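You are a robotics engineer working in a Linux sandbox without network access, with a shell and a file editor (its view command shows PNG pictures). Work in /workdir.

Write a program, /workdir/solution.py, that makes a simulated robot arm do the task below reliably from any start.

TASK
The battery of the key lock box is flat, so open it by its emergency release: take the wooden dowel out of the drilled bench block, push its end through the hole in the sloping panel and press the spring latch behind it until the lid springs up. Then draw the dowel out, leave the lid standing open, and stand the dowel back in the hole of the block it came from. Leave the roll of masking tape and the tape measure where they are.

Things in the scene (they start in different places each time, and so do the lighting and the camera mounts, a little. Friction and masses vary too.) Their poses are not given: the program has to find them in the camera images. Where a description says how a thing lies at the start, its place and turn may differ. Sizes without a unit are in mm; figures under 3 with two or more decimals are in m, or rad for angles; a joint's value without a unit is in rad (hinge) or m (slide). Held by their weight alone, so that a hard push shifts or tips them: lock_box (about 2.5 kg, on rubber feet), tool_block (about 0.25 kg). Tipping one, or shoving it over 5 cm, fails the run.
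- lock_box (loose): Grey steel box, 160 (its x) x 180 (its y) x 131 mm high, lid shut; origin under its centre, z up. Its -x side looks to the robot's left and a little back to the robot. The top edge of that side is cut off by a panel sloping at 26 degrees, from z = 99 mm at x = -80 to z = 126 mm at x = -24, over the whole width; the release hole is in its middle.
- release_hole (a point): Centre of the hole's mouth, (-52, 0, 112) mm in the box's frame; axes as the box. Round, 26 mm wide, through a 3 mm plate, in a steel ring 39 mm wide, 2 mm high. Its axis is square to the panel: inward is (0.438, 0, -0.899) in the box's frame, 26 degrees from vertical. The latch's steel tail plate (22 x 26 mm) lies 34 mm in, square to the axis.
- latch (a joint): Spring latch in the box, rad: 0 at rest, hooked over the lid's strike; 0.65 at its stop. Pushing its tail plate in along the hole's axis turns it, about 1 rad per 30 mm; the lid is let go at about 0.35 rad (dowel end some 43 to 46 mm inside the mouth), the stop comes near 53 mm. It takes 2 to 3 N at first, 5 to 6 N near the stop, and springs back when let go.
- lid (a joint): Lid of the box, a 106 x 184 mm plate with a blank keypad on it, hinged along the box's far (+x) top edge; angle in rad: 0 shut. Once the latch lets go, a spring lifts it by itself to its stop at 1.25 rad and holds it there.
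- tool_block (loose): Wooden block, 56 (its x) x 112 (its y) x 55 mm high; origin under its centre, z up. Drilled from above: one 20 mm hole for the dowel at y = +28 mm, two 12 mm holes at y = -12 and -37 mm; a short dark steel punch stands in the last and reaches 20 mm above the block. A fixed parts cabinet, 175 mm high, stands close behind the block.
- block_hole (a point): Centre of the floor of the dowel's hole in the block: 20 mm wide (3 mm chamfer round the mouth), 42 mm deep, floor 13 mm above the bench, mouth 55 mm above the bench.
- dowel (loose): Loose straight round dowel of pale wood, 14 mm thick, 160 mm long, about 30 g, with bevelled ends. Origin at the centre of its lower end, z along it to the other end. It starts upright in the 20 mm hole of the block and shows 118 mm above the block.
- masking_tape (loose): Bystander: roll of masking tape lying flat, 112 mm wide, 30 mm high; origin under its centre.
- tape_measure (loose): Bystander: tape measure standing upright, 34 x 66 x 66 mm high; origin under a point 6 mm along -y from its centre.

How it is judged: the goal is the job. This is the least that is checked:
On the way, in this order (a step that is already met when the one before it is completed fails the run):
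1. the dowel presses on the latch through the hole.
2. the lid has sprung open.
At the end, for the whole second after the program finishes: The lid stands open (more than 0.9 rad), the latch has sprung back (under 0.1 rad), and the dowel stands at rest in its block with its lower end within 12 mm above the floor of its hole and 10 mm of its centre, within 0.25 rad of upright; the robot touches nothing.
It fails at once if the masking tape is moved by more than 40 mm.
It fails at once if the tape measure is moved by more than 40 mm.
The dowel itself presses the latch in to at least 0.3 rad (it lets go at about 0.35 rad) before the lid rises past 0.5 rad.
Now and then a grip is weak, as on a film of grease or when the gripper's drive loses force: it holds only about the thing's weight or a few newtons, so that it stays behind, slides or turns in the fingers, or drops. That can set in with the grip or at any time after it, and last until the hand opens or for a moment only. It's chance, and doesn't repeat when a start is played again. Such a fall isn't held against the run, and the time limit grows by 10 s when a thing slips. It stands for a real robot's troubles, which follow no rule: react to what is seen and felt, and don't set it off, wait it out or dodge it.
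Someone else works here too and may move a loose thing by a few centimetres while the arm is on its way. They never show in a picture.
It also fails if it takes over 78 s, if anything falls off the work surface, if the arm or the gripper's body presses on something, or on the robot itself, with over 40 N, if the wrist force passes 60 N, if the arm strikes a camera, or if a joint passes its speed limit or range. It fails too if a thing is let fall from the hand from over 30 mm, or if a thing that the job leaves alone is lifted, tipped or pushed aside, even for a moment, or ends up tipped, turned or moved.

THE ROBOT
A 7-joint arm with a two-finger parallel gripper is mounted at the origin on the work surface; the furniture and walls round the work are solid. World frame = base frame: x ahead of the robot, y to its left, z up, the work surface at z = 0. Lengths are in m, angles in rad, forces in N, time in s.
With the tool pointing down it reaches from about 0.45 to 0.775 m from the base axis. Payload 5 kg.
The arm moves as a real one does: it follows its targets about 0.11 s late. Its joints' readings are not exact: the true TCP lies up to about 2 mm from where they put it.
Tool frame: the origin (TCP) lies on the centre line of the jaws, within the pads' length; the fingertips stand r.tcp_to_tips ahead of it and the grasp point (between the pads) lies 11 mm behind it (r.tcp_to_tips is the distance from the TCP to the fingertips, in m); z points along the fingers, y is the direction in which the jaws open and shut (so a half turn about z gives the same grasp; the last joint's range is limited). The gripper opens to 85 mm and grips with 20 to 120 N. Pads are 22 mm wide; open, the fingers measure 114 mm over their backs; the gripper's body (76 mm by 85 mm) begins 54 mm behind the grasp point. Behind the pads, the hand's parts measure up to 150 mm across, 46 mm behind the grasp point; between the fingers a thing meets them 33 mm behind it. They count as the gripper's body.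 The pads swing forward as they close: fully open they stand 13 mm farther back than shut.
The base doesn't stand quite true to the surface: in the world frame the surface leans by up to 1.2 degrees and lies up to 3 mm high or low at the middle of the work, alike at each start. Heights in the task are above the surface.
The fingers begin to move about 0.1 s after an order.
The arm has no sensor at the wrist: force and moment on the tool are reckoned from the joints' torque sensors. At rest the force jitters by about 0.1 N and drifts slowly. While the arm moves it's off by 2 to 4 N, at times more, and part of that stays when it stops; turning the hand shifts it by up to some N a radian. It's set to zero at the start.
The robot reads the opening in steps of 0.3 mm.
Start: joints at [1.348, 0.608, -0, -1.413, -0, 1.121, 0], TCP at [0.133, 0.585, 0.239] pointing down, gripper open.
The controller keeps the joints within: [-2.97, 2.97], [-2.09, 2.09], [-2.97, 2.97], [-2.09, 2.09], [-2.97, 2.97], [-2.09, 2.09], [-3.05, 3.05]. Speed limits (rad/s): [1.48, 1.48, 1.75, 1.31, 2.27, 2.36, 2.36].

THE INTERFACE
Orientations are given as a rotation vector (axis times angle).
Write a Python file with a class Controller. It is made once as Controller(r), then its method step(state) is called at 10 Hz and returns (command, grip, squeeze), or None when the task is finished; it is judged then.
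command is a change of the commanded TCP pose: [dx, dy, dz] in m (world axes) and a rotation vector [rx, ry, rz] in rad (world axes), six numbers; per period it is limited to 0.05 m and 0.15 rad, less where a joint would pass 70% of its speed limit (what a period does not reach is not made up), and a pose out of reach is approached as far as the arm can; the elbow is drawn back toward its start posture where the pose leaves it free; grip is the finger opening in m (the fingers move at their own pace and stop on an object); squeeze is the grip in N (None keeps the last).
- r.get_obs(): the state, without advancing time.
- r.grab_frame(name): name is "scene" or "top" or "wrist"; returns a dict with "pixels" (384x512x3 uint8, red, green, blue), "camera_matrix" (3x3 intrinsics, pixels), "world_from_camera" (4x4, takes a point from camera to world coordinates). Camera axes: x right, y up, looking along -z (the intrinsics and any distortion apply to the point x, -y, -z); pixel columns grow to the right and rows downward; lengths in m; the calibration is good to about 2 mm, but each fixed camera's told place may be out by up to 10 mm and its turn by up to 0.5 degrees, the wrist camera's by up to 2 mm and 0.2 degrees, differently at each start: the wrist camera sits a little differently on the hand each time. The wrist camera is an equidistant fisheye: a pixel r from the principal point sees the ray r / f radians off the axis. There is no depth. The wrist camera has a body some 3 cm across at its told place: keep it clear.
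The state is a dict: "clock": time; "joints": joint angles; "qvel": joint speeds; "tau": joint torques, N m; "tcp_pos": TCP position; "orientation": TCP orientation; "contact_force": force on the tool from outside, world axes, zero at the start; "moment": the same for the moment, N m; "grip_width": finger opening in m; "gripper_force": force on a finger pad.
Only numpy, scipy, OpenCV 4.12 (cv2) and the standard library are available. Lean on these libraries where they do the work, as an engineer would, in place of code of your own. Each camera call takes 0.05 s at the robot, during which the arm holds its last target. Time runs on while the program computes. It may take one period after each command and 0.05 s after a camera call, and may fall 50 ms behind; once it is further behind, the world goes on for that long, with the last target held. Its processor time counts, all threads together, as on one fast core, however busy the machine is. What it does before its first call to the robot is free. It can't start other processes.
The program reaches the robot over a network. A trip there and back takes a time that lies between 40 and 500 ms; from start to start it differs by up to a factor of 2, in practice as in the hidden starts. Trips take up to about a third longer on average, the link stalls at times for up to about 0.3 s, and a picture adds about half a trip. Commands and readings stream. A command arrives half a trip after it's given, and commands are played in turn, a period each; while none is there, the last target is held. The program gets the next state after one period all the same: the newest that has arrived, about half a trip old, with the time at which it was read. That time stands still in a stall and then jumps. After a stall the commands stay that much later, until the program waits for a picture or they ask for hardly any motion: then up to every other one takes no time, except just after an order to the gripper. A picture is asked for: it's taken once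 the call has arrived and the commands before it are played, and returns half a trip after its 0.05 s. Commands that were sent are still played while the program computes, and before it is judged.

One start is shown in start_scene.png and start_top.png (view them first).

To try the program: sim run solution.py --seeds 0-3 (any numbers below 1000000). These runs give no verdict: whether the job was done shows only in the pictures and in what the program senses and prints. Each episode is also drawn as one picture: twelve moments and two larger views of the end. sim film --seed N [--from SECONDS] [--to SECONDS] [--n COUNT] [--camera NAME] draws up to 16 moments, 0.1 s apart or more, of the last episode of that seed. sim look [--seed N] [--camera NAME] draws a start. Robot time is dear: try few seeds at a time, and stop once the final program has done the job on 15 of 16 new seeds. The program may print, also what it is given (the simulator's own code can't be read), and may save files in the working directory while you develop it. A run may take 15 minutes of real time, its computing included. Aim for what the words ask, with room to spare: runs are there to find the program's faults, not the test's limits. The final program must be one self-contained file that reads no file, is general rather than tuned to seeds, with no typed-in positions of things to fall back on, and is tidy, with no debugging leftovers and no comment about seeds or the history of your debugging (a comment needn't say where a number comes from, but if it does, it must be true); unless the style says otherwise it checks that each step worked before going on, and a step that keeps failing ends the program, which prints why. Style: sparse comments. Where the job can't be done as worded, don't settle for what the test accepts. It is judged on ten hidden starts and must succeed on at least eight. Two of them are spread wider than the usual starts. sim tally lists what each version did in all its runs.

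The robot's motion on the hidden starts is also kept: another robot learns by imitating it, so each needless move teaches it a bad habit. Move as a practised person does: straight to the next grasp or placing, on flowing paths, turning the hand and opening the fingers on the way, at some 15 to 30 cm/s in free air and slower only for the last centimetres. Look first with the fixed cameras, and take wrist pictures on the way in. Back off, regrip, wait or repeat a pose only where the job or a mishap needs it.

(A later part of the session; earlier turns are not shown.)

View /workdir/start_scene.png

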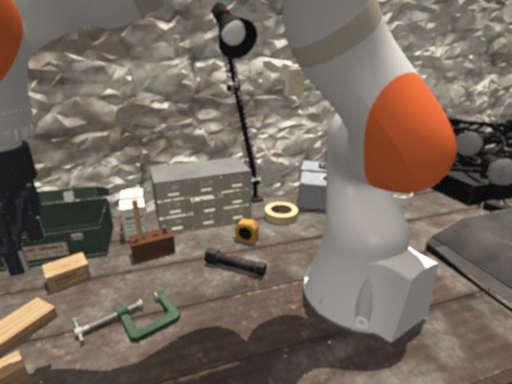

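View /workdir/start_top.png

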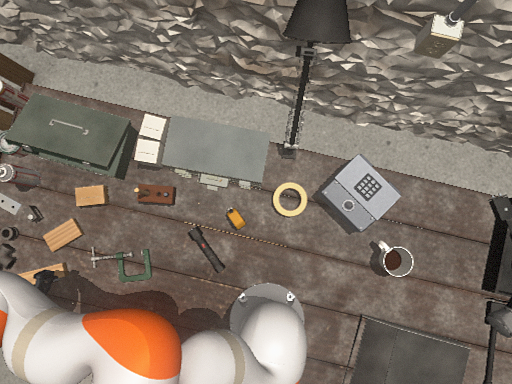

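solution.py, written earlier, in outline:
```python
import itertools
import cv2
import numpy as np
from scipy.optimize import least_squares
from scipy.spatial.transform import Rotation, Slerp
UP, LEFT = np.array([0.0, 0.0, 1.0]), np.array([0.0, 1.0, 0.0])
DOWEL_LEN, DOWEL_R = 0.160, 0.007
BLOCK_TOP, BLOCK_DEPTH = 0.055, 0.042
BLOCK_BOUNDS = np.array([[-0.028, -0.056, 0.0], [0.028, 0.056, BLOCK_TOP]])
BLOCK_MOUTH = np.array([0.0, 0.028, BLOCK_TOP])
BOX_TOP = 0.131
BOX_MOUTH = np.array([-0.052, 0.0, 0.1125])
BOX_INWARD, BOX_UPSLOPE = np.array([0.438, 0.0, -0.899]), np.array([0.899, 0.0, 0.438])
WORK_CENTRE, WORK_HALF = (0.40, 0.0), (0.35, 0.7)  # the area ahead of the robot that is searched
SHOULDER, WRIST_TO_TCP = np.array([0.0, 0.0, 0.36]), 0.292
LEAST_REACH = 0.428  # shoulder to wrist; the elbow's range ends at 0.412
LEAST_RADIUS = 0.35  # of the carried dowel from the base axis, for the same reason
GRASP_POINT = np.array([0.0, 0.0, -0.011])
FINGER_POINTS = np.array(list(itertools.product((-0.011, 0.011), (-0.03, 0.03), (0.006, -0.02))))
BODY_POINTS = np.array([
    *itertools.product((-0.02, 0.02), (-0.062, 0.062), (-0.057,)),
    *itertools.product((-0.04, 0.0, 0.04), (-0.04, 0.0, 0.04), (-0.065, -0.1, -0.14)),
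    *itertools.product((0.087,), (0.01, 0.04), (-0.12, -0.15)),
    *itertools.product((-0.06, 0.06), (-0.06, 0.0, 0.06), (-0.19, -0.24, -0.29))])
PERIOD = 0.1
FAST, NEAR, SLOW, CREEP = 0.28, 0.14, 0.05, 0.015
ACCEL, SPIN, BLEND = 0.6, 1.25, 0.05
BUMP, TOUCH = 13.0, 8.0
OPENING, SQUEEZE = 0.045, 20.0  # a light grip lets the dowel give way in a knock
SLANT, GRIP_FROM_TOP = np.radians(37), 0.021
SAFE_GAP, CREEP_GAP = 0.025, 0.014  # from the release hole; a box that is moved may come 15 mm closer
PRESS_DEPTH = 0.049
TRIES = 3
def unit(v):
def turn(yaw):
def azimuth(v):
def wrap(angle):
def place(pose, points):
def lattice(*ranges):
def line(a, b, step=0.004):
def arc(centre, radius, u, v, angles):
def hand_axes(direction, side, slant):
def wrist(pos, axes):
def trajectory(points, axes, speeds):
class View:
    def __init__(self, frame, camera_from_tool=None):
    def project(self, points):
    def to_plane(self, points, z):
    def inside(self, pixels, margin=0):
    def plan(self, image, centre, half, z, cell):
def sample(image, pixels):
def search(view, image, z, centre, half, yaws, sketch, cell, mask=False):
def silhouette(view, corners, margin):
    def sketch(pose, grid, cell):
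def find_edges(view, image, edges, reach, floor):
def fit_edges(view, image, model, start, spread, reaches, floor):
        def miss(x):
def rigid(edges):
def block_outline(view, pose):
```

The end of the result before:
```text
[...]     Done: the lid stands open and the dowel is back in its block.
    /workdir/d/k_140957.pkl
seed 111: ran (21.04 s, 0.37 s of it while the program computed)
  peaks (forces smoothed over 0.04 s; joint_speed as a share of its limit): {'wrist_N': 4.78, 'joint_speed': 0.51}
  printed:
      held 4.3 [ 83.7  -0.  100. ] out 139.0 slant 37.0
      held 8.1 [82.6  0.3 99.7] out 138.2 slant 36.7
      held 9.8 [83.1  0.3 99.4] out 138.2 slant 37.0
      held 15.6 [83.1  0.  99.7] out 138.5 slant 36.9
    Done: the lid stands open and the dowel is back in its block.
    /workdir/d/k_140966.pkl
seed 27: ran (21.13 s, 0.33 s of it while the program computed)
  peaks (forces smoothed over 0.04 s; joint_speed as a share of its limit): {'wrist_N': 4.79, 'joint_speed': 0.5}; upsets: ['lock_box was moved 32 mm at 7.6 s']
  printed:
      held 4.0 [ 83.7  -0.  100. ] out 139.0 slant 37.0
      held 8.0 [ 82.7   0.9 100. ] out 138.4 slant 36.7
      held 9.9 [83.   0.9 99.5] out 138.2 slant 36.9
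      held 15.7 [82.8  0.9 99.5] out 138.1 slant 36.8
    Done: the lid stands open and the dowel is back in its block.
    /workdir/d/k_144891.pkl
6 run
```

```bash
cd /workdir; cat > t24.py <<'E'
import pickle
from solution import *
np.set_printoptions(precision=1,suppress=True,linewidth=200)
log,fr,_=pickle.load(open('d/k_144014.pkl','rb'))
b0=fr[4][3]['box'];tip=fr[4][3]['tip']
for f in fr[4:8]: print('%.2f'%f[2]['clock'],(f[3]['box']-b0)[:3]@turn(b0[3])*1e3)
for st,*_ in log:
    if 8.7<st['clock']<10.6:
        q=(st['tcp_pos']+Rotation.from_rotvec(st['orientation']).apply(tip)-place(b0,BOX_MOUTH))@turn(b0[3]);print('%.2f %.1f'%(st['clock'],-q@BOX_INWARD*1e3),st['contact_force'].round(0))
E
python3 t24.py
```

```text
9.53 [0. 0. 0.]
10.64 [0.3 0.  0.2]
12.60 [ -2.1 -25.4  -0.6]
14.25 [ -1.7 -25.3  -0. ]
8.78 10.3 [1. 0. 1.]
8.88 8.9 [-0.  1.  2.]
8.97 7.5 [-0.  1.  2.]
9.07 6.2 [0. 1. 2.]
9.14 5.2 [1. 1. 1.]
9.28 3.3 [1. 1. 1.]
9.69 0.3 [-2.  5. 12.]
9.78 0.2 [-4.  8. 19.]
9.88 -1.1 [-9. 16. 39.]
9.98 -5.0 [-9. 18. 39.]
10.09 -8.4 [-6. 12. 22.]
10.16 -4.3 [ 1.  2. -2.]
10.28 4.3 [ 0.  0. -1.]
10.38 10.5 [ 0. -0. -1.]
```

```bash
cd /workdir && cat solution.py
```

```bash
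cd /workdir && cat dev.py; sim tally | tail -30
```

```text
"""Open the key lock box by pressing its release latch with the dowel, then put the dowel back.

The release hole leans towards the robot, too close for a hand in line with the dowel, so the
dowel is held at a slant to the fingers. The top camera finds the things roughly; the wrist camera
measures them, and the dowel in the hand, on each approach. Poses are (x, y, z, yaw). The dowel's
tip is the end that goes into the holes, its top the end that is gripped.
"""
import itertools

import cv2
import numpy as np
from scipy.optimize import least_squares
from scipy.spatial.transform import Rotation, Slerp

cv2.setNumThreads(1)

UP, LEFT = np.array([0.0, 0.0, 1.0]), np.array([0.0, 1.0, 0.0])

DOWEL_LEN, DOWEL_R = 0.160, 0.007
BLOCK_TOP, BLOCK_DEPTH = 0.055, 0.042
BLOCK_BOUNDS = np.array([[-0.028, -0.056, 0.0], [0.028, 0.056, BLOCK_TOP]])
BLOCK_MOUTH = np.array([0.0, 0.028, BLOCK_TOP])
BOX_TOP = 0.131
BOX_MOUTH = np.array([-0.052, 0.0, 0.1125])
BOX_INWARD, BOX_UPSLOPE = np.array([0.438, 0.0, -0.899]), np.array([0.899, 0.0, 0.438])

WORK_CENTRE, WORK_HALF = (0.40, 0.0), (0.35, 0.7)  # the area ahead of the robot that is searched
SHOULDER, WRIST_TO_TCP = np.array([0.0, 0.0, 0.36]), 0.292
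LEAST_REACH = 0.428  # shoulder to wrist; the elbow's range ends at 0.412
LEAST_RADIUS = 0.35  # of the carried dowel from the base axis, for the same reason
GRASP_POINT = np.array([0.0, 0.0, -0.011])
FINGER_POINTS = np.array(list(itertools.product((-0.011, 0.011), (-0.03, 0.03), (0.006, -0.02))))
BODY_POINTS = np.array([
    *itertools.product((-0.02, 0.02), (-0.062, 0.062), (-0.057,)),
    *itertools.product((-0.04, 0.0, 0.04), (-0.04, 0.0, 0.04), (-0.065, -0.1, -0.14)),
    *itertools.product((0.087,), (0.01, 0.04), (-0.12, -0.15)),
    *itertools.product((-0.06, 0.06), (-0.06, 0.0, 0.06), (-0.19, -0.24, -0.29))])

PERIOD = 0.1
FAST, NEAR, SLOW, CREEP = 0.28, 0.14, 0.05, 0.015
ACCEL, SPIN, BLEND = 0.6, 1.25, 0.05
BUMP, TOUCH = 13.0, 8.0
OPENING, SQUEEZE = 0.045, 20.0  # a light grip lets the dowel give way in a knock
SLANT, GRIP_FROM_TOP = np.radians(37), 0.021
SAFE_GAP, CREEP_GAP = 0.025, 0.014  # from the release hole; a box that is moved may come 15 mm closer
PRESS_DEPTH = 0.049
TRIES = 3


# Geometry

def unit(v):
    return v / np.linalg.norm(v, axis=-1, keepdims=True)


def turn(yaw):
    return Rotation.from_euler("z", yaw).as_matrix()


def azimuth(v):
    return np.arctan2(v[1], v[0])


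def wrap(angle):
    return (angle + np.pi) % (2 * np.pi) - np.pi


def place(pose, points):
    return points @ turn(pose[3]).T + pose[:3]


def lattice(*ranges):
    return np.stack(np.meshgrid(*ranges), axis=-1).reshape(-1, len(ranges))


def line(a, b, step=0.004):
    """Rows of point and tangent along a straight edge."""
    a, b = np.array(a, float), np.array(b, float)
    n = int(np.linalg.norm(b - a) / step)
    return np.hstack([a + np.outer((np.arange(n) + 0.5) / n, b - a), np.tile(unit(b - a), (n, 1))])


def arc(centre, radius, u, v, angles):
    c, s = np.cos(angles)[:, None], np.sin(angles)[:, None]
    return np.hstack([centre + radius * (c * u + s * v), c * v - s * u])


def hand_axes(direction, side, slant):
    """Tool axes that hold a dowel along direction, at slant to the fingers, the hand leaning to side."""
    side = unit(side - (side @ direction) * direction)
    z = np.cos(slant) * direction - np.sin(slant) * side
    x = np.sin(slant) * direction + np.cos(slant) * side
    return np.column_stack([x, np.cross(z, x), z])


def wrist(pos, axes):
    """The arm's wrist as seen from its shoulder."""
    return pos - WRIST_TO_TCP * axes[:, 2] - SHOULDER


def trajectory(points, axes, speeds):
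    """Point, axes and the leg's speed limit for each period of a path with rounded corners."""
    knots, speeds = np.column_stack([points, np.arange(len(points))]), np.array([*speeds, speeds[-1]])
    legs = np.linalg.norm(np.diff(points, axis=0), axis=1) + 1e-9
    t = np.linspace(0, 1, 60, endpoint=False)[:, None]
    pieces, last = [], knots[0]
    for i in range(1, len(knots) - 1):
        before, after = (knots[i] + (knots[j] - knots[i]) * min(BLEND / legs[min(i, j)], 0.5) for j in (i - 1, i + 1))
        pieces += [last + t * (before - last), (1 - t) ** 2 * before + 2 * t * (1 - t) * knots[i] + t ** 2 * after]
        last = after
    path = np.vstack(pieces + [last + t * (knots[-1] - last), knots[-1]])
    path = path[np.r_[True, np.diff(path[:, 3]) > 1e-9]]
    slerp = Slerp(knots[:, 3], Rotation.from_matrix(axes))
    turns, chords = slerp(path[:, 3]), np.diff(path[:, :3], axis=0)
    lengths = np.linalg.norm(chords, axis=1) + 1e-12
    angles = (turns[1:] * turns[:-1].inv()).magnitude() + 1e-12
    steps = np.maximum(lengths, 0.15 * angles)
    limit = np.minimum(speeds[path[:-1, 3].astype(int)], SPIN * steps / angles)
    bend = np.linalg.norm(np.diff(chords / lengths[:, None], axis=0), axis=1) * 2 / (steps[1:] + steps[:-1])
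    speed = np.r_[0, np.minimum(limit[1:], np.sqrt(1.5 * ACCEL / (bend + 1e-6))), 0]
    for i in range(len(steps)):
        speed[i + 1] = min(speed[i + 1], np.sqrt(speed[i] ** 2 + 2 * ACCEL * steps[i]))
    for i in reversed(range(len(steps))):
        speed[i] = min(speed[i], np.sqrt(speed[i + 1] ** 2 + 2 * ACCEL * steps[i]))
    times = np.r_[0, np.cumsum(2 * steps / (speed[1:] + speed[:-1]))]
    ticks = np.linspace(0, times[-1], int(np.ceil(times[-1] / PERIOD)) + 1)[1:]
    poses = np.column_stack([np.interp(ticks, times, column) for column in path.T])
    return zip(poses[:, :3], slerp(poses[:, 3]).as_matrix(), speeds[poses[:, 3].astype(int)])


# Fitting models to pictures

class View:
    """One picture with its camera model; a wrist picture also knows the tool's pose."""

    def __init__(self, frame, camera_from_tool=None):
        self.rgb = frame["pixels"].astype(np.float32)
        self.log = np.log(cv2.GaussianBlur(self.rgb, (0, 0), 0.7) + 6)
        self.hue = self.log[..., :2] - self.log[..., 1:]  # log R/G and log G/B hardly show shadows
        self.red = np.ascontiguousarray(self.hue[..., 0])
        k, t = np.asarray(frame["camera_matrix"]), np.asarray(frame["world_from_camera"])
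        self.focal, self.centre = np.diag(k)[:2], k[:2, 2]
        self.origin, self.axes = t[:3, 3], t[:3, :3] * [1, -1, -1]
        self.fisheye = camera_from_tool is not None
        self.tool = t @ camera_from_tool if self.fisheye else None

    def project(self, points):
        c = (points - self.origin) @ self.axes
        if not self.fisheye:
            return c[..., :2] / c[..., 2:] * self.focal + self.centre
        rho = np.hypot(c[..., :1], c[..., 1:2]) + 1e-12
        return c[..., :2] * np.arctan2(rho, c[..., 2:]) / rho * self.focal + self.centre

    def to_plane(self, points, z):
        rays = points - self.origin
        return self.origin + rays * (z - self.origin[2]) / rays[..., 2:]

    def inside(self, pixels, margin=0):
        size = np.array(self.red.shape[::-1])
        return np.all((pixels >= margin) & (pixels < size - 1 - margin), axis=-1)

    def plan(self, image, centre, half, z, cell):
        """The image as seen on the level plane at z, and the world point of each cell."""
        x, y = (c + np.arange(-h, h, cell) for c, h in zip(centre, half))
        grid = np.dstack([*np.meshgrid(x, y), np.full((len(y), len(x)), z)])
        return sample(image, self.project(grid)), grid


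def sample(image, pixels):
    pixels = pixels.astype(np.float32)
    return cv2.remap(image, pixels[..., 0], pixels[..., 1], cv2.INTER_LINEAR, borderMode=cv2.BORDER_REPLICATE)


def search(view, image, z, centre, half, yaws, sketch, cell, mask=False):
    """Slide sketch(pose, grid, cell) over the plan view; returns the best pose and its score.

    A mask (0 to 1) has to match the sketch in level, any other image only in pattern."""
    plan, grid = view.plan(image, centre, half, z, cell)
    matches = []
    for yaw in yaws:
        pose = np.r_[centre, 0.0, yaw]
        drawn, drawn_at = sketch(pose, grid, cell)
        if mask:
            scores = 1 - cv2.matchTemplate(plan, drawn, cv2.TM_SQDIFF) / drawn.sum()
        else:
            scores = cv2.matchTemplate(plan, drawn, cv2.TM_CCOEFF_NORMED)
        _, score, _, found_at = cv2.minMaxLoc(scores)
        matches.append((pose + cell * np.r_[np.subtract(found_at, drawn_at), 0, 0], score))
    return max(matches, key=lambda match: match[1])


def silhouette(view, corners, margin):
    """A sketch for search: the convex outline of the corners, with a margin of bench round it."""
    def sketch(pose, grid, cell):
        cells = (view.to_plane(place(pose, corners), grid[0, 0, 2]) - grid[0, 0])[:, :2] / cell
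        low = np.floor(cells.min(axis=0) - margin / cell).astype(int)
        size = np.ceil(cells.max(axis=0) + margin / cell).astype(int) - low
        drawn = np.zeros(size[::-1], np.float32)
        cv2.fillConvexPoly(drawn, cv2.convexHull(np.round(16 * (cells - low)).astype(np.int32)), 1.0, shift=4)
        return drawn, low
    return sketch


def find_edges(view, image, edges, reach, floor):
    """Strongest edge across each model point: its pixel, the normal there, and whether there is one."""
    pixels = view.project(edges[:, :3])
    along = unit(view.project(edges[:, :3] + 1e-4 * edges[:, 3:]) - pixels)
    normals = along[:, ::-1] * [1, -1]
    offsets = np.arange(-reach - 1, reach + 1.1, 0.5)
    across = pixels[:, None] + offsets[:, None] * normals[:, None]
    profile = np.atleast_3d(sum(sample(image, across + k * along[:, None]) for k in (-1, 0, 1)) / 3)
    slope = np.linalg.norm(profile[:, 2:] - profile[:, :-2], axis=2)
    offsets = offsets[1:-1]
    peak = (slope[:, 1:-1] >= slope[:, :-2]) & (slope[:, 1:-1] >= slope[:, 2:])
    best = 1 + np.argmax(slope[:, 1:-1] * peak * np.exp(-0.7 * (offsets[1:-1] / reach) ** 2), axis=1)
    a, b, c = (slope[np.arange(len(edges)), best + k] for k in (-1, 0, 1))
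    shift = offsets[best] + 0.25 * np.clip((a - c) / np.minimum(a - 2 * b + c, -1e-9), -1, 1)
    return pixels + shift[:, None] * normals, normals, peak.any(axis=1) & (b > floor) & view.inside(pixels, 3)


def fit_edges(view, image, model, start, spread, reaches, floor):
    """Fit the edges model(x) to the image; returns x and the share of points that lie on an edge."""
    x, spread = np.array(start, float), np.array(spread)
    for reach in reaches:
        pixels, normals, found = find_edges(view, image, model(x), reach, floor)

        def miss(x):
            return np.sum((view.project(model(x)[:, :3]) - pixels) * normals, axis=1)

        here = miss(x)
        slopes = np.column_stack([(miss(x + step) - here) / 0.01 for step in np.diag(0.01 * spread)])
        a, b = np.vstack([slopes[found], np.eye(len(x))]), np.r_[here[found], (x - start) / spread]
        x = x + spread * least_squares(lambda d: a @ d + b, np.zeros(len(x)), lambda d: a.copy(), loss="cauchy",
                                       f_scale=max(reach / 4, 0.5), max_nfev=12).x
    return x, np.sum(found & (np.abs(miss(x)) < 1.0)) / max(view.inside(pixels, 3).sum(), len(found) / 2)


def rigid(edges):
    return lambda pose: np.hstack([place(pose, edges[:, :3]), edges[:, 3:] @ turn(pose[3]).T])


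# The block and the box; each finder returns None if it does not see its thing

def block_outline(view, pose):
    """The block's edges that have one face turned to the camera and one turned away."""
    eye = (view.origin - pose[:3]) @ turn(pose[3])
    facing = np.array([eye < BLOCK_BOUNDS[0], eye > BLOCK_BOUNDS[1]])
    edges = []
    for (i, j), (a, b) in itertools.product(((0, 1), (1, 2), (2, 0)), np.ndindex(2, 2)):
        if facing[a, i] != facing[b, j]:
            ends = BLOCK_BOUNDS.copy()
            ends[:, i], ends[:, j] = BLOCK_BOUNDS[a, i], BLOCK_BOUNDS[b, j]
            edges.append(line(*ends, 0.003))
    return np.vstack(edges)


def find_block(view, near=None):
    """Anywhere in the top picture, or close to an earlier pose in a wrist picture, whose colours are paler."""
    if near is None:
        centre, half, yaws = WORK_CENTRE, WORK_HALF, np.radians(np.arange(-60, 61, 12))
        redder, spread, stages = 0.21, (0.03, 0.03, 1e-4, 0.3), [(view.red, (3, 2), 0.05)]
    else:
        centre, half, yaws = near[:2], (0.16, 0.2), near[3] + np.radians(np.arange(-24, 25, 8))
        redder, spread, stages = 0.12, (0.03, 0.03, 0.005, 0.3), [(view.red, (8, 3), 0.02), (view.rgb, (2,), 2)]
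    red = np.clip((view.red - np.median(view.red) - redder) / 0.08, 0, 1)
    sketch = silhouette(view, lattice(*BLOCK_BOUNDS.T), 0.018)
    pose, score = search(view, red, BLOCK_TOP, centre, half, yaws, sketch, 0.004, mask=True)
    shares = []
    for image, reaches, floor in stages:
        pose, share = fit_edges(view, image, rigid(block_outline(view, pose)), pose, spread, reaches, floor)
        shares.append(share)
    return pose if score > 0.4 and max(shares) > 0.5 else None


BOX_CORNERS = np.array([(x, y, z) for y in (-0.091, 0.091)
                        for x, z in ((-0.08, 0.099), (-0.026, BOX_TOP), (0.08, BOX_TOP))])
BOX_OUTLINE = np.vstack([
    line((-0.08, -0.09, 0.099), (-0.08, 0.09, 0.099)),
    *(line((-0.08, y, 0.099), (-0.03, y, 0.123)) for y in (-0.09, 0.09)),
    *(line((-0.024, y, 0.130), (0.08, y, 0.130)) for y in (-0.092, 0.092))])
BOX_BACK = line((0.08, -0.092, BOX_TOP), (0.08, 0.092, BOX_TOP))
BOX_RING = arc(BOX_MOUTH - 0.002 * BOX_INWARD, 0.0195, BOX_UPSLOPE, LEFT, np.radians(np.arange(0, 360, 10)))


def box_from_above(pose, grid, cell):
    """A sketch for search: bright top, dark keypad, dark bench."""
    n = round(0.125 / cell)
    row, col = len(grid) // 2 - n, grid.shape[1] // 2 - n
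    x, y, _ = np.moveaxis((grid[row:row + 2 * n, col:col + 2 * n] - pose[:3]) @ turn(pose[3]), 2, 0)
    top = (np.abs(x) < 0.08) & (np.abs(y) < 0.09)
    keypad = (np.abs(x - 0.029) < 0.032) & (np.abs(y) < 0.03)
    return (top & ~keypad).astype(np.float32), (col, row)


def keypad_shown(view, box):
    """Whether the keypad's dark rim is seen where it lies with the lid shut."""
    rim = np.array([(-0.0025, y, -1, 0) for y in np.linspace(-0.025, 0.025, 14)]
                   + [(x, 0.0275 * s, 0, s) for x in np.linspace(0.002, 0.03, 8) for s in (-1, 1)])
    flat = rim[:, None, :2] + np.arange(-0.003, 0.0121, 0.0015)[:, None] * rim[:, None, 2:]
    pixels = view.project(place(box, np.dstack([flat, np.full(flat.shape[:2], BOX_TOP + 0.002)])))
    bright = sample(view.log.mean(axis=2), pixels)
    contrast = (np.median(bright[:, -3:], axis=1) - bright[:, :6].min(axis=1))[view.inside(pixels).all(axis=1)]
    return len(contrast) == 0 or np.mean(contrast > 0.35) > 0.7


def find_shut_box(view):
    dark = cv2.erode(view.log.mean(axis=2), np.ones((3, 3)))
    yaws = np.radians(np.arange(-126, 1, 7))
    pose, _ = search(view, dark, BOX_TOP, WORK_CENTRE, WORK_HALF, yaws, box_from_above, 0.005)
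    edges = rigid(np.vstack([BOX_OUTLINE, BOX_BACK]))
    pose, share = fit_edges(view, view.log, edges, pose, (0.03, 0.03, 1e-4, 0.3), (3, 2), 0.05)
    return pose if share > 0.5 and keypad_shown(view, pose) else None
< truncated lines 313-527 >
...n np.array(self.state["tcp_pos"]), Rotation.from_rotvec(self.state["orientation"]).as_matrix()

    def force(self):
        return np.array(self.state["contact_force"])

    def lead(self):
        """The point of the tool frame that follows the paths."""
        return GRASP_POINT if self.tip is None else self.tip

    def here(self):
        return self.pos + self.axes @ self.lead()

    def hold(self, tip, top):
        self.tip, self.slant = tip, np.arctan2(tip[0] - top[0], tip[2] - top[2])

    def check_hold(self):
        if self.tip is None:
            return
        if self.state["grip_width"] < 0.008:
            raise Lost
        firm = self.state["gripper_force"] > SQUEEZE / 2
        self.slipped |= self.firm and not firm
        self.firm = firm

    def command(self, pos, axes):
        change = np.r_[pos - self.pos, Rotation.from_matrix(axes @ self.axes.T).as_rotvec()]
        self.pos, self.axes = pos, axes
        return change

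    def wait(self, periods):
        for _ in range(periods):
            self.check_hold()
            yield np.zeros(6)

    def move(self, way, guarded=False, halt=lambda: False):
        """Follow waypoints (point, axes, speed); False if halted or if, guarded, it gave way to a bump or slip."""
        lead, start = self.lead(), self.force()
        points, axes, speeds = zip(*way)
        for point, turned, speed in trajectory(np.array([self.here(), *points]), [self.axes, *axes], speeds):
            self.check_hold()
            if halt():
                return False
            push = self.force() - start
            creeping = speed <= CREEP
            if guarded and (np.linalg.norm(push) > (TOUCH if creeping else BUMP) or creeping and self.slipped):
                pos, turned = self.measured()
                yield self.command(pos - 0.004 * unit(points[-1] - self.here() + 1e-9), turned)
                return False
            yield self.command(point - turned @ lead, turned)
        return True

    def shift(self, offset):
        yield from self.move([(self.here() + offset, self.axes, NEAR)])

    def settle(self):
        """Wait for the arm to stand still, and go on from where it stands."""
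        for _ in range(15):
            before = self.state
            yield from self.wait(1)
            if self.state["clock"] > before["clock"] and np.linalg.norm(self.measured()[0] - before["tcp_pos"]) < 3e-4:
                break
        self.pos, self.axes = self.measured()

    def look(self):
        """A wrist picture at the end of a move."""
        view = View(self.r.grab_frame("wrist"), self.camera_from_tool)
        self.state = self.r.get_obs()
        if np.linalg.norm(self.measured()[0] - self.pos) > 0.003:
            yield from self.settle()
        return view

    def see_held(self, view):
        self.check_hold()
        ends = find_held(view, self.wood, self.tip)
        if ends is not None:
            self.hold(*ends)
        self.slipped = False

    def see_block(self):
        for _ in range(TRIES):
            view = yield from self.look()
            block = find_block(view, self.block)
            if block is not None:
                self.block = block
                return view
            yield from self.shift(0.03 * UP)
        raise Failed("the wrist camera does not show the block")

    def close(self, tip, top):
        """Shut the fingers on the dowel; False, with the fingers open again, if they do not grip it."""
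        self.grip = 0.0
        for _ in range(20):
            yield from self.wait(1)
            if self.state["grip_width"] < 0.008:
                break
            if self.state["grip_width"] < 0.018 and self.state["gripper_force"] > SQUEEZE / 2:
                self.hold((tip - self.pos) @ self.axes, (top - self.pos) @ self.axes)
                self.firm, self.slipped = True, False
                return True
        print("No firm grip on the dowel.")
        yield from self.release()
        return False

    def release(self):
        self.grip, self.squeeze, self.tip = OPENING, SQUEEZE, None
        yield from self.wait(3)

    # The job

    def run(self):
        self.survey()
        for _ in range(2 * TRIES):
            try:
                ends = yield from self.inspect_block()
                if ends is None:
                    yield from self.retrieve()
                elif self.lid_open and find_shut_box(View(self.r.grab_frame("top"))) is None:
                    return
                elif (yield from self.pick(*ends)) and (yield from self.carry()):
                    way_out = yield from self.open_box()
                    yield from self.put_back(way_out)
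            except Lost:
                print("The dowel slipped out of the fingers.")
                self.grip, self.squeeze, self.tip = OPENING, SQUEEZE, None
                yield from self.shift(0.03 * UP)
        raise Failed("the job is still not done after repeated attempts")

    def survey(self):
        self.pos, self.axes = self.measured()
        tool = np.block([[self.axes, self.pos[:, None]], [np.zeros(3), 1]])
        self.camera_from_tool = np.linalg.solve(self.r.grab_frame("wrist")["world_from_camera"], tool)
        for _ in range(TRIES):
            self.overview = View(self.r.grab_frame("top"))
            self.block, self.box = find_block(self.overview), find_shut_box(self.overview)
            if self.block is not None and self.box is not None:
                return
        raise Failed("the top camera does not show the block and the shut box")

    def hole(self):
        return place(self.block, BLOCK_MOUTH)

    def inspect_block(self):
        """Bring the open hand over the dowel's hole and see whether the dowel stands in it."""
        above = self.hole() + (DOWEL_LEN - BLOCK_DEPTH + 0.045) * UP + 0.025 * LEFT
        yield from self.move([*self.swing(azimuth(above), np.pi / 2), (above, hand_axes(-UP, LEFT, SLANT), FAST)])
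        rough = self.block
        view = yield from self.see_block()
        untouched = self.wood is None
        if untouched:
            self.wood, self.top_error = wood_colour(view, self.block), (self.block - rough)[:3]
            self.box[:2] += self.top_error[:2]
        return find_standing(view, self.wood, self.block, 0.025 if untouched else 0.16)

    def pick(self, tip, top):
        down = unit(tip - top)
        axes, grasp = hand_axes(down, LEFT, SLANT), top + GRIP_FROM_TOP * down
        way = [(grasp - 0.04 * down + 0.012 * LEFT, axes, NEAR), (grasp, axes, 0.1)]
        return (yield from self.move(way, guarded=True)) and (yield from self.close(tip, top))

    def aim(self):
        """The release hole's mouth, the way in and the hand's axes: a little steeper if the elbow needs it."""
        inward, upslope = (turn(self.box[3]) @ v for v in (BOX_INWARD, BOX_UPSLOPE))
        for steeper in np.radians(np.arange(0, 11)):
            way_in = np.cos(steeper) * inward - np.sin(steeper) * upslope
            mouth = place(self.box, BOX_MOUTH) + 0.015 * (inward - way_in / np.cos(steeper))
            axes = hand_axes(way_in, upslope, self.slant)
            if np.linalg.norm(wrist(mouth + PRESS_DEPTH * way_in - axes @ self.tip, axes)) > LEAST_REACH:
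                break
        return mouth, way_in, axes

    def halfway(self):
        point = (self.hole() + place(self.box, BOX_MOUTH)) / 2 + 0.065 * UP
        side = turn((np.pi / 2 + self.box[3]) / 2)[:, 0]
        point[:2] *= max(LEAST_RADIUS / np.linalg.norm(point[:2]), 1)
        return point, hand_axes(unit(turn(self.box[3]) @ BOX_INWARD - UP), side, self.slant), FAST

    def carry(self):
        """Draw the dowel out and take it to the box; False, with it set back, if the grip fails on the way up."""
        tip, up = self.here(), -self.axes @ [np.sin(self.slant), 0, np.cos(self.slant)]
        mouth, way_in, axes = self.aim()
        way = [(tip + 0.05 * up, self.axes, NEAR), (tip + 0.115 * up, self.axes, FAST),
               self.halfway(), (mouth - SAFE_GAP * way_in, axes, FAST)]
        if (yield from self.move(way, halt=lambda: self.slipped and np.linalg.norm(self.here() - tip) < 0.06)):
            return True
        print("The grip has gone weak; setting the dowel back for a new one.")
        yield from self.move([(tip + 0.01 * up, self.axes, SLOW)], guarded=True)
        yield from self.release()
        return False

    def open_box(self):
        """Bring the tip to the hole, see that it is there, and press; returns the way clear of the box."""
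        self.lid_open = False
        for _ in range(3 * TRIES):
            view = yield from self.look()
            self.see_held(view)
            if abs(self.slant - SLANT) > 0.2:
                print("The dowel has turned in the fingers; taking it back for a new grip.")
                break
            box = refine_box(view, self.box)
            if box is None:
                yield from self.shift(0.03 * UP)
                continue
            self.box = box
            mouth, way_in, axes = self.aim()
            gap = (mouth - self.here()) @ way_in
            if gap < 0.005 and np.linalg.norm(self.here() + gap * way_in - mouth) < 0.004:
                if (yield from self.press(mouth, way_in, axes)):
                    return [(mouth, axes, NEAR), (mouth - 0.05 * way_in, axes, FAST)]
            else:
                if gap < CREEP_GAP - 0.002:
                    yield from self.shift((gap - CREEP_GAP - 0.004) * way_in)
                way = [(mouth - CREEP_GAP * way_in, axes, NEAR), (mouth, axes, CREEP)]
                if (yield from self.move(way, guarded=True)):
                    continue
            print("The dowel slipped or met something short of the latch.")
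            yield from self.move([(mouth - SAFE_GAP * way_in, axes, NEAR)])
        return [(self.here() + 0.04 * UP, self.axes, NEAR)]

    def press(self, mouth, way_in, axes):
        """Press the latch, and further while the lid stays shut and nothing resists; False if not got in."""
        start = self.force()
        way = [(mouth + depth * way_in, axes, SLOW) for depth in (0.015, PRESS_DEPTH)]
        if not (yield from self.move(way, guarded=True)) and (self.here() - mouth) @ way_in < 0.03:
            return False
        for extra in range(5):
            if extra:
                yield from self.move([(self.here() + 0.005 * way_in, axes, SLOW)])
            yield from self.wait(3)
            self.lid_open = not keypad_shown((yield from self.look()), self.box)
            if self.lid_open or np.linalg.norm(self.force() - start) > BUMP:
                break
        if not self.lid_open:
            print("The lid stays shut; taking the dowel back for a new grip.")
        return True

    def put_back(self, way_out):
        upright = hand_axes(-UP, LEFT, self.slant)
        yield from self.move([*way_out, self.halfway(), (self.hole() + 0.07 * UP, upright, FAST),
                              (self.hole() + 0.03 * UP, upright, NEAR)])
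        for _ in range(TRIES + 1):
            slant = self.slant
            self.see_held((yield from self.see_block()))
            upright = hand_axes(-UP, LEFT, self.slant)
            if abs(self.slant - slant) < 0.07 and (yield from self.insert(upright)):
                return
            yield from self.move([(self.hole() + 0.03 * UP, upright, NEAR)])
        raise Failed("the dowel does not go into the block")

    def insert(self, axes):
        """Lower the dowel to just above the hole's floor and let go; False if it does not get there."""
        way = [(self.hole() + height * UP, axes, speed)
               for height, speed in ((0.006, NEAR), (-0.005, CREEP), (0.003 - BLOCK_DEPTH, SLOW))]
        if not (yield from self.move(way, guarded=True)) and self.here()[2] > self.hole()[2] - 0.025:
            return False
        yield from self.wait(1)
        yield from self.release()
        return True

    # A fallen dowel

    def swing(self, bearing, heading):
        """High waypoints that take the hand round the base and turn it, within the last joint's range."""
        bearing_now = azimuth(wrist(self.pos, self.axes))
        about = bearing_now - self.state["joints"][6]
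        heading_now = about + wrap(azimuth(self.axes[:, 1]) + np.pi / 2 - about)
        count = int(np.ceil(abs(heading - heading_now) / 0.9))
        way = []
        for b, h in np.linspace((bearing_now, heading_now), (bearing, heading), count + 1)[1:-1]:
            axes = hand_axes(-UP, turn(h)[:, 0], 0.0)
            way.append((turn(b) @ [0.43, 0.0, 0.29] + axes @ (self.lead() - GRASP_POINT), axes, FAST))
        return way

    def retrieve(self):
        """Pick the dowel up from the bench and stand it in the block."""
        ends = find_fallen(View(self.r.grab_frame("top")), self.overview)
        if ends is None:
            raise Failed("the dowel is neither in the block nor to be seen on the bench")
        height_at = clutter(self.overview, self.top_error, self.box, self.lid_open)
        plan = plan_bench_grasp(ends + self.top_error, height_at, self.hole())
        if plan is None:
            raise Failed("the fallen dowel lies out of reach or too close to other things")
        tip, top, from_top, slant = plan
        pos, axes = bench_grasp(*plan)
        bearing, above = azimuth(wrist(pos, axes)), pos - 0.11 * axes[:, 2]
        yield from self.move([*self.swing(bearing, bearing + wrap(azimuth(tip - top) - bearing)),
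                              (above + 0.15 * UP - 0.06 * axes[:, 2] * [1, 1, 0], axes, FAST), (above, axes, NEAR)])
        ends = refine_fallen((yield from self.look()), self.wood, tip, top)
        held = False
        if ends is not None:
            pos, axes = bench_grasp(*ends, from_top, slant)
            grasp, self.squeeze = pos + axes @ GRASP_POINT, 2 * SQUEEZE
            way = [(grasp - back * axes[:, 2], axes, speed)
                   for back, speed in ((0.05, NEAR), (0.008, SLOW), (0.0, CREEP))]
            held = (yield from self.move(way, guarded=True)) and (yield from self.close(*ends))
        up = above + axes @ (self.lead() - GRASP_POINT)
        way = [(self.here() + 0.01 * UP, axes, SLOW), (up, axes, NEAR),
               (up + 0.15 * UP - 0.06 * axes[:, 2] * [1, 1, 0], axes, FAST)]
        if not held:
            yield from self.move(way)
            return
        upright = upright_axes(self.hole(), self.slant)
        way += self.swing(azimuth(self.hole()), azimuth(upright[:, 1]) + np.pi / 2)
        yield from self.move([*way, (self.hole() + 0.1 * UP, upright, FAST), (self.hole() + 0.03 * UP, upright, NEAR)])
        yield from self.settle()
        if not (yield from self.insert(upright)):
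            raise Failed("the fallen dowel does not go into the block")
        clear = self.here() - 0.06 * unit(upright[:, 2] * [1, 1, 0])
        yield from self.move([(clear, upright, NEAR), (clear + (0.22 - clear[2]) * UP, upright, NEAR)])
```

```text


import pickle, traceback
_C = Controller
class _R:
    def __init__(s, r, o): s.r, s.o, s.tcp_to_tips = r, o, r.tcp_to_tips
    def get_obs(s): return s.r.get_obs()
    def grab_frame(s, n):
        f = s.r.grab_frame(n); o = s.o
        o.fr.append((n, f, s.r.get_obs(), {k: getattr(o, k, None) for k in ('block', 'box', 'wood', 'tip', 'slant', 'pos', 'axes', 'camera_from_tool', 'top_error')}))
        return f
class Controller(_C):
    def __init__(s, r):
        s.fr, s.log = [], []
        super().__init__(_R(r, s))
    def step(s, st):
        try: c = super().step(st)
        except Exception: print(traceback.format_exc()); c = None
        s.log.append((st, s.pos, s.axes, s.tip, s.grip))
        if c is None:
            top = [f for f in s.fr if f[0] == 'top'][0][1]['world_from_camera']
            n = '/workdir/d/%s_%.0f.pkl' % (TAG, top[2, 3] * 1e5); print(n)
            pickle.dump((s.log, s.fr, dict(globals().get('DBG', {}))), open(n, 'wb'))
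        return c
    def hold(s, *a):
        super().hold(*a); print('  held %.1f' % s.state['clock'], np.round(s.tip * 1e3, 1), 'out %.1f slant %.1f' % (1e3 * np.linalg.norm(s.tip - GRASP_POINT), np.degrees(s.slant)))
versions 1-11: 42 runs
version 12, probe.py: 1 runs, on seeds 19; peak wrist force 2 N, highest fall 103 mm, largest shift of a thing to be left alone 0 mm
version 13, probe.py: 1 runs, on seeds 14; peak wrist force 2 N, highest fall 116 mm, largest shift of a thing to be left alone 0 mm
version 14, probe.py: 12 runs, on seeds 20-31; peak wrist force 59 N, highest fall 1 mm, largest shift of a thing to be left alone 0 mm
version 15, probe.py: 1 runs, on seeds 14; peak wrist force 6 N, highest fall 57 mm, largest shift of a thing to be left alone 0 mm
version 16, probe.py: 1 runs, on seeds 21; peak wrist force 5 N, highest fall 99 mm, largest shift of a thing to be left alone 0 mm
version 17, probe.py: 1 runs, on seeds 22; peak wrist force 5 N, highest fall 1 mm, largest shift of a thing to be left alone 0 mm
version 18, probe.py: 1 runs, on seeds 10; peak wrist force 49 N, highest fall 1 mm, largest shift of a thing to be left alone 0 mm
version 19, probe.py: 3 runs, on seeds 16,20,27; peak wrist force 48 N, highest fall 0 mm, largest shift of a thing to be left alone 0 mm
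version 20, probe.py: 1 runs, on seeds 1; peak wrist force 5 N, highest fall 2 mm, largest shift of a thing to be left alone 0 mm
version 21, solution.py: 16 runs, on seeds 100-115; peak wrist force 47 N, highest fall 5 mm, largest shift of a thing to be left alone 0 mm
version 22, probe.py: 3 runs, on seeds 100,108-109; peak wrist force 46 N, highest fall 2 mm, largest shift of a thing to be left alone 0 mm
version 23, probe.py: 6 runs, on seeds 27,100,102,108-109,111; peak wrist force 42 N, highest fall 2 mm, largest shift of a thing to be left alone 0 mm
The program as it stands hasn't run.
```

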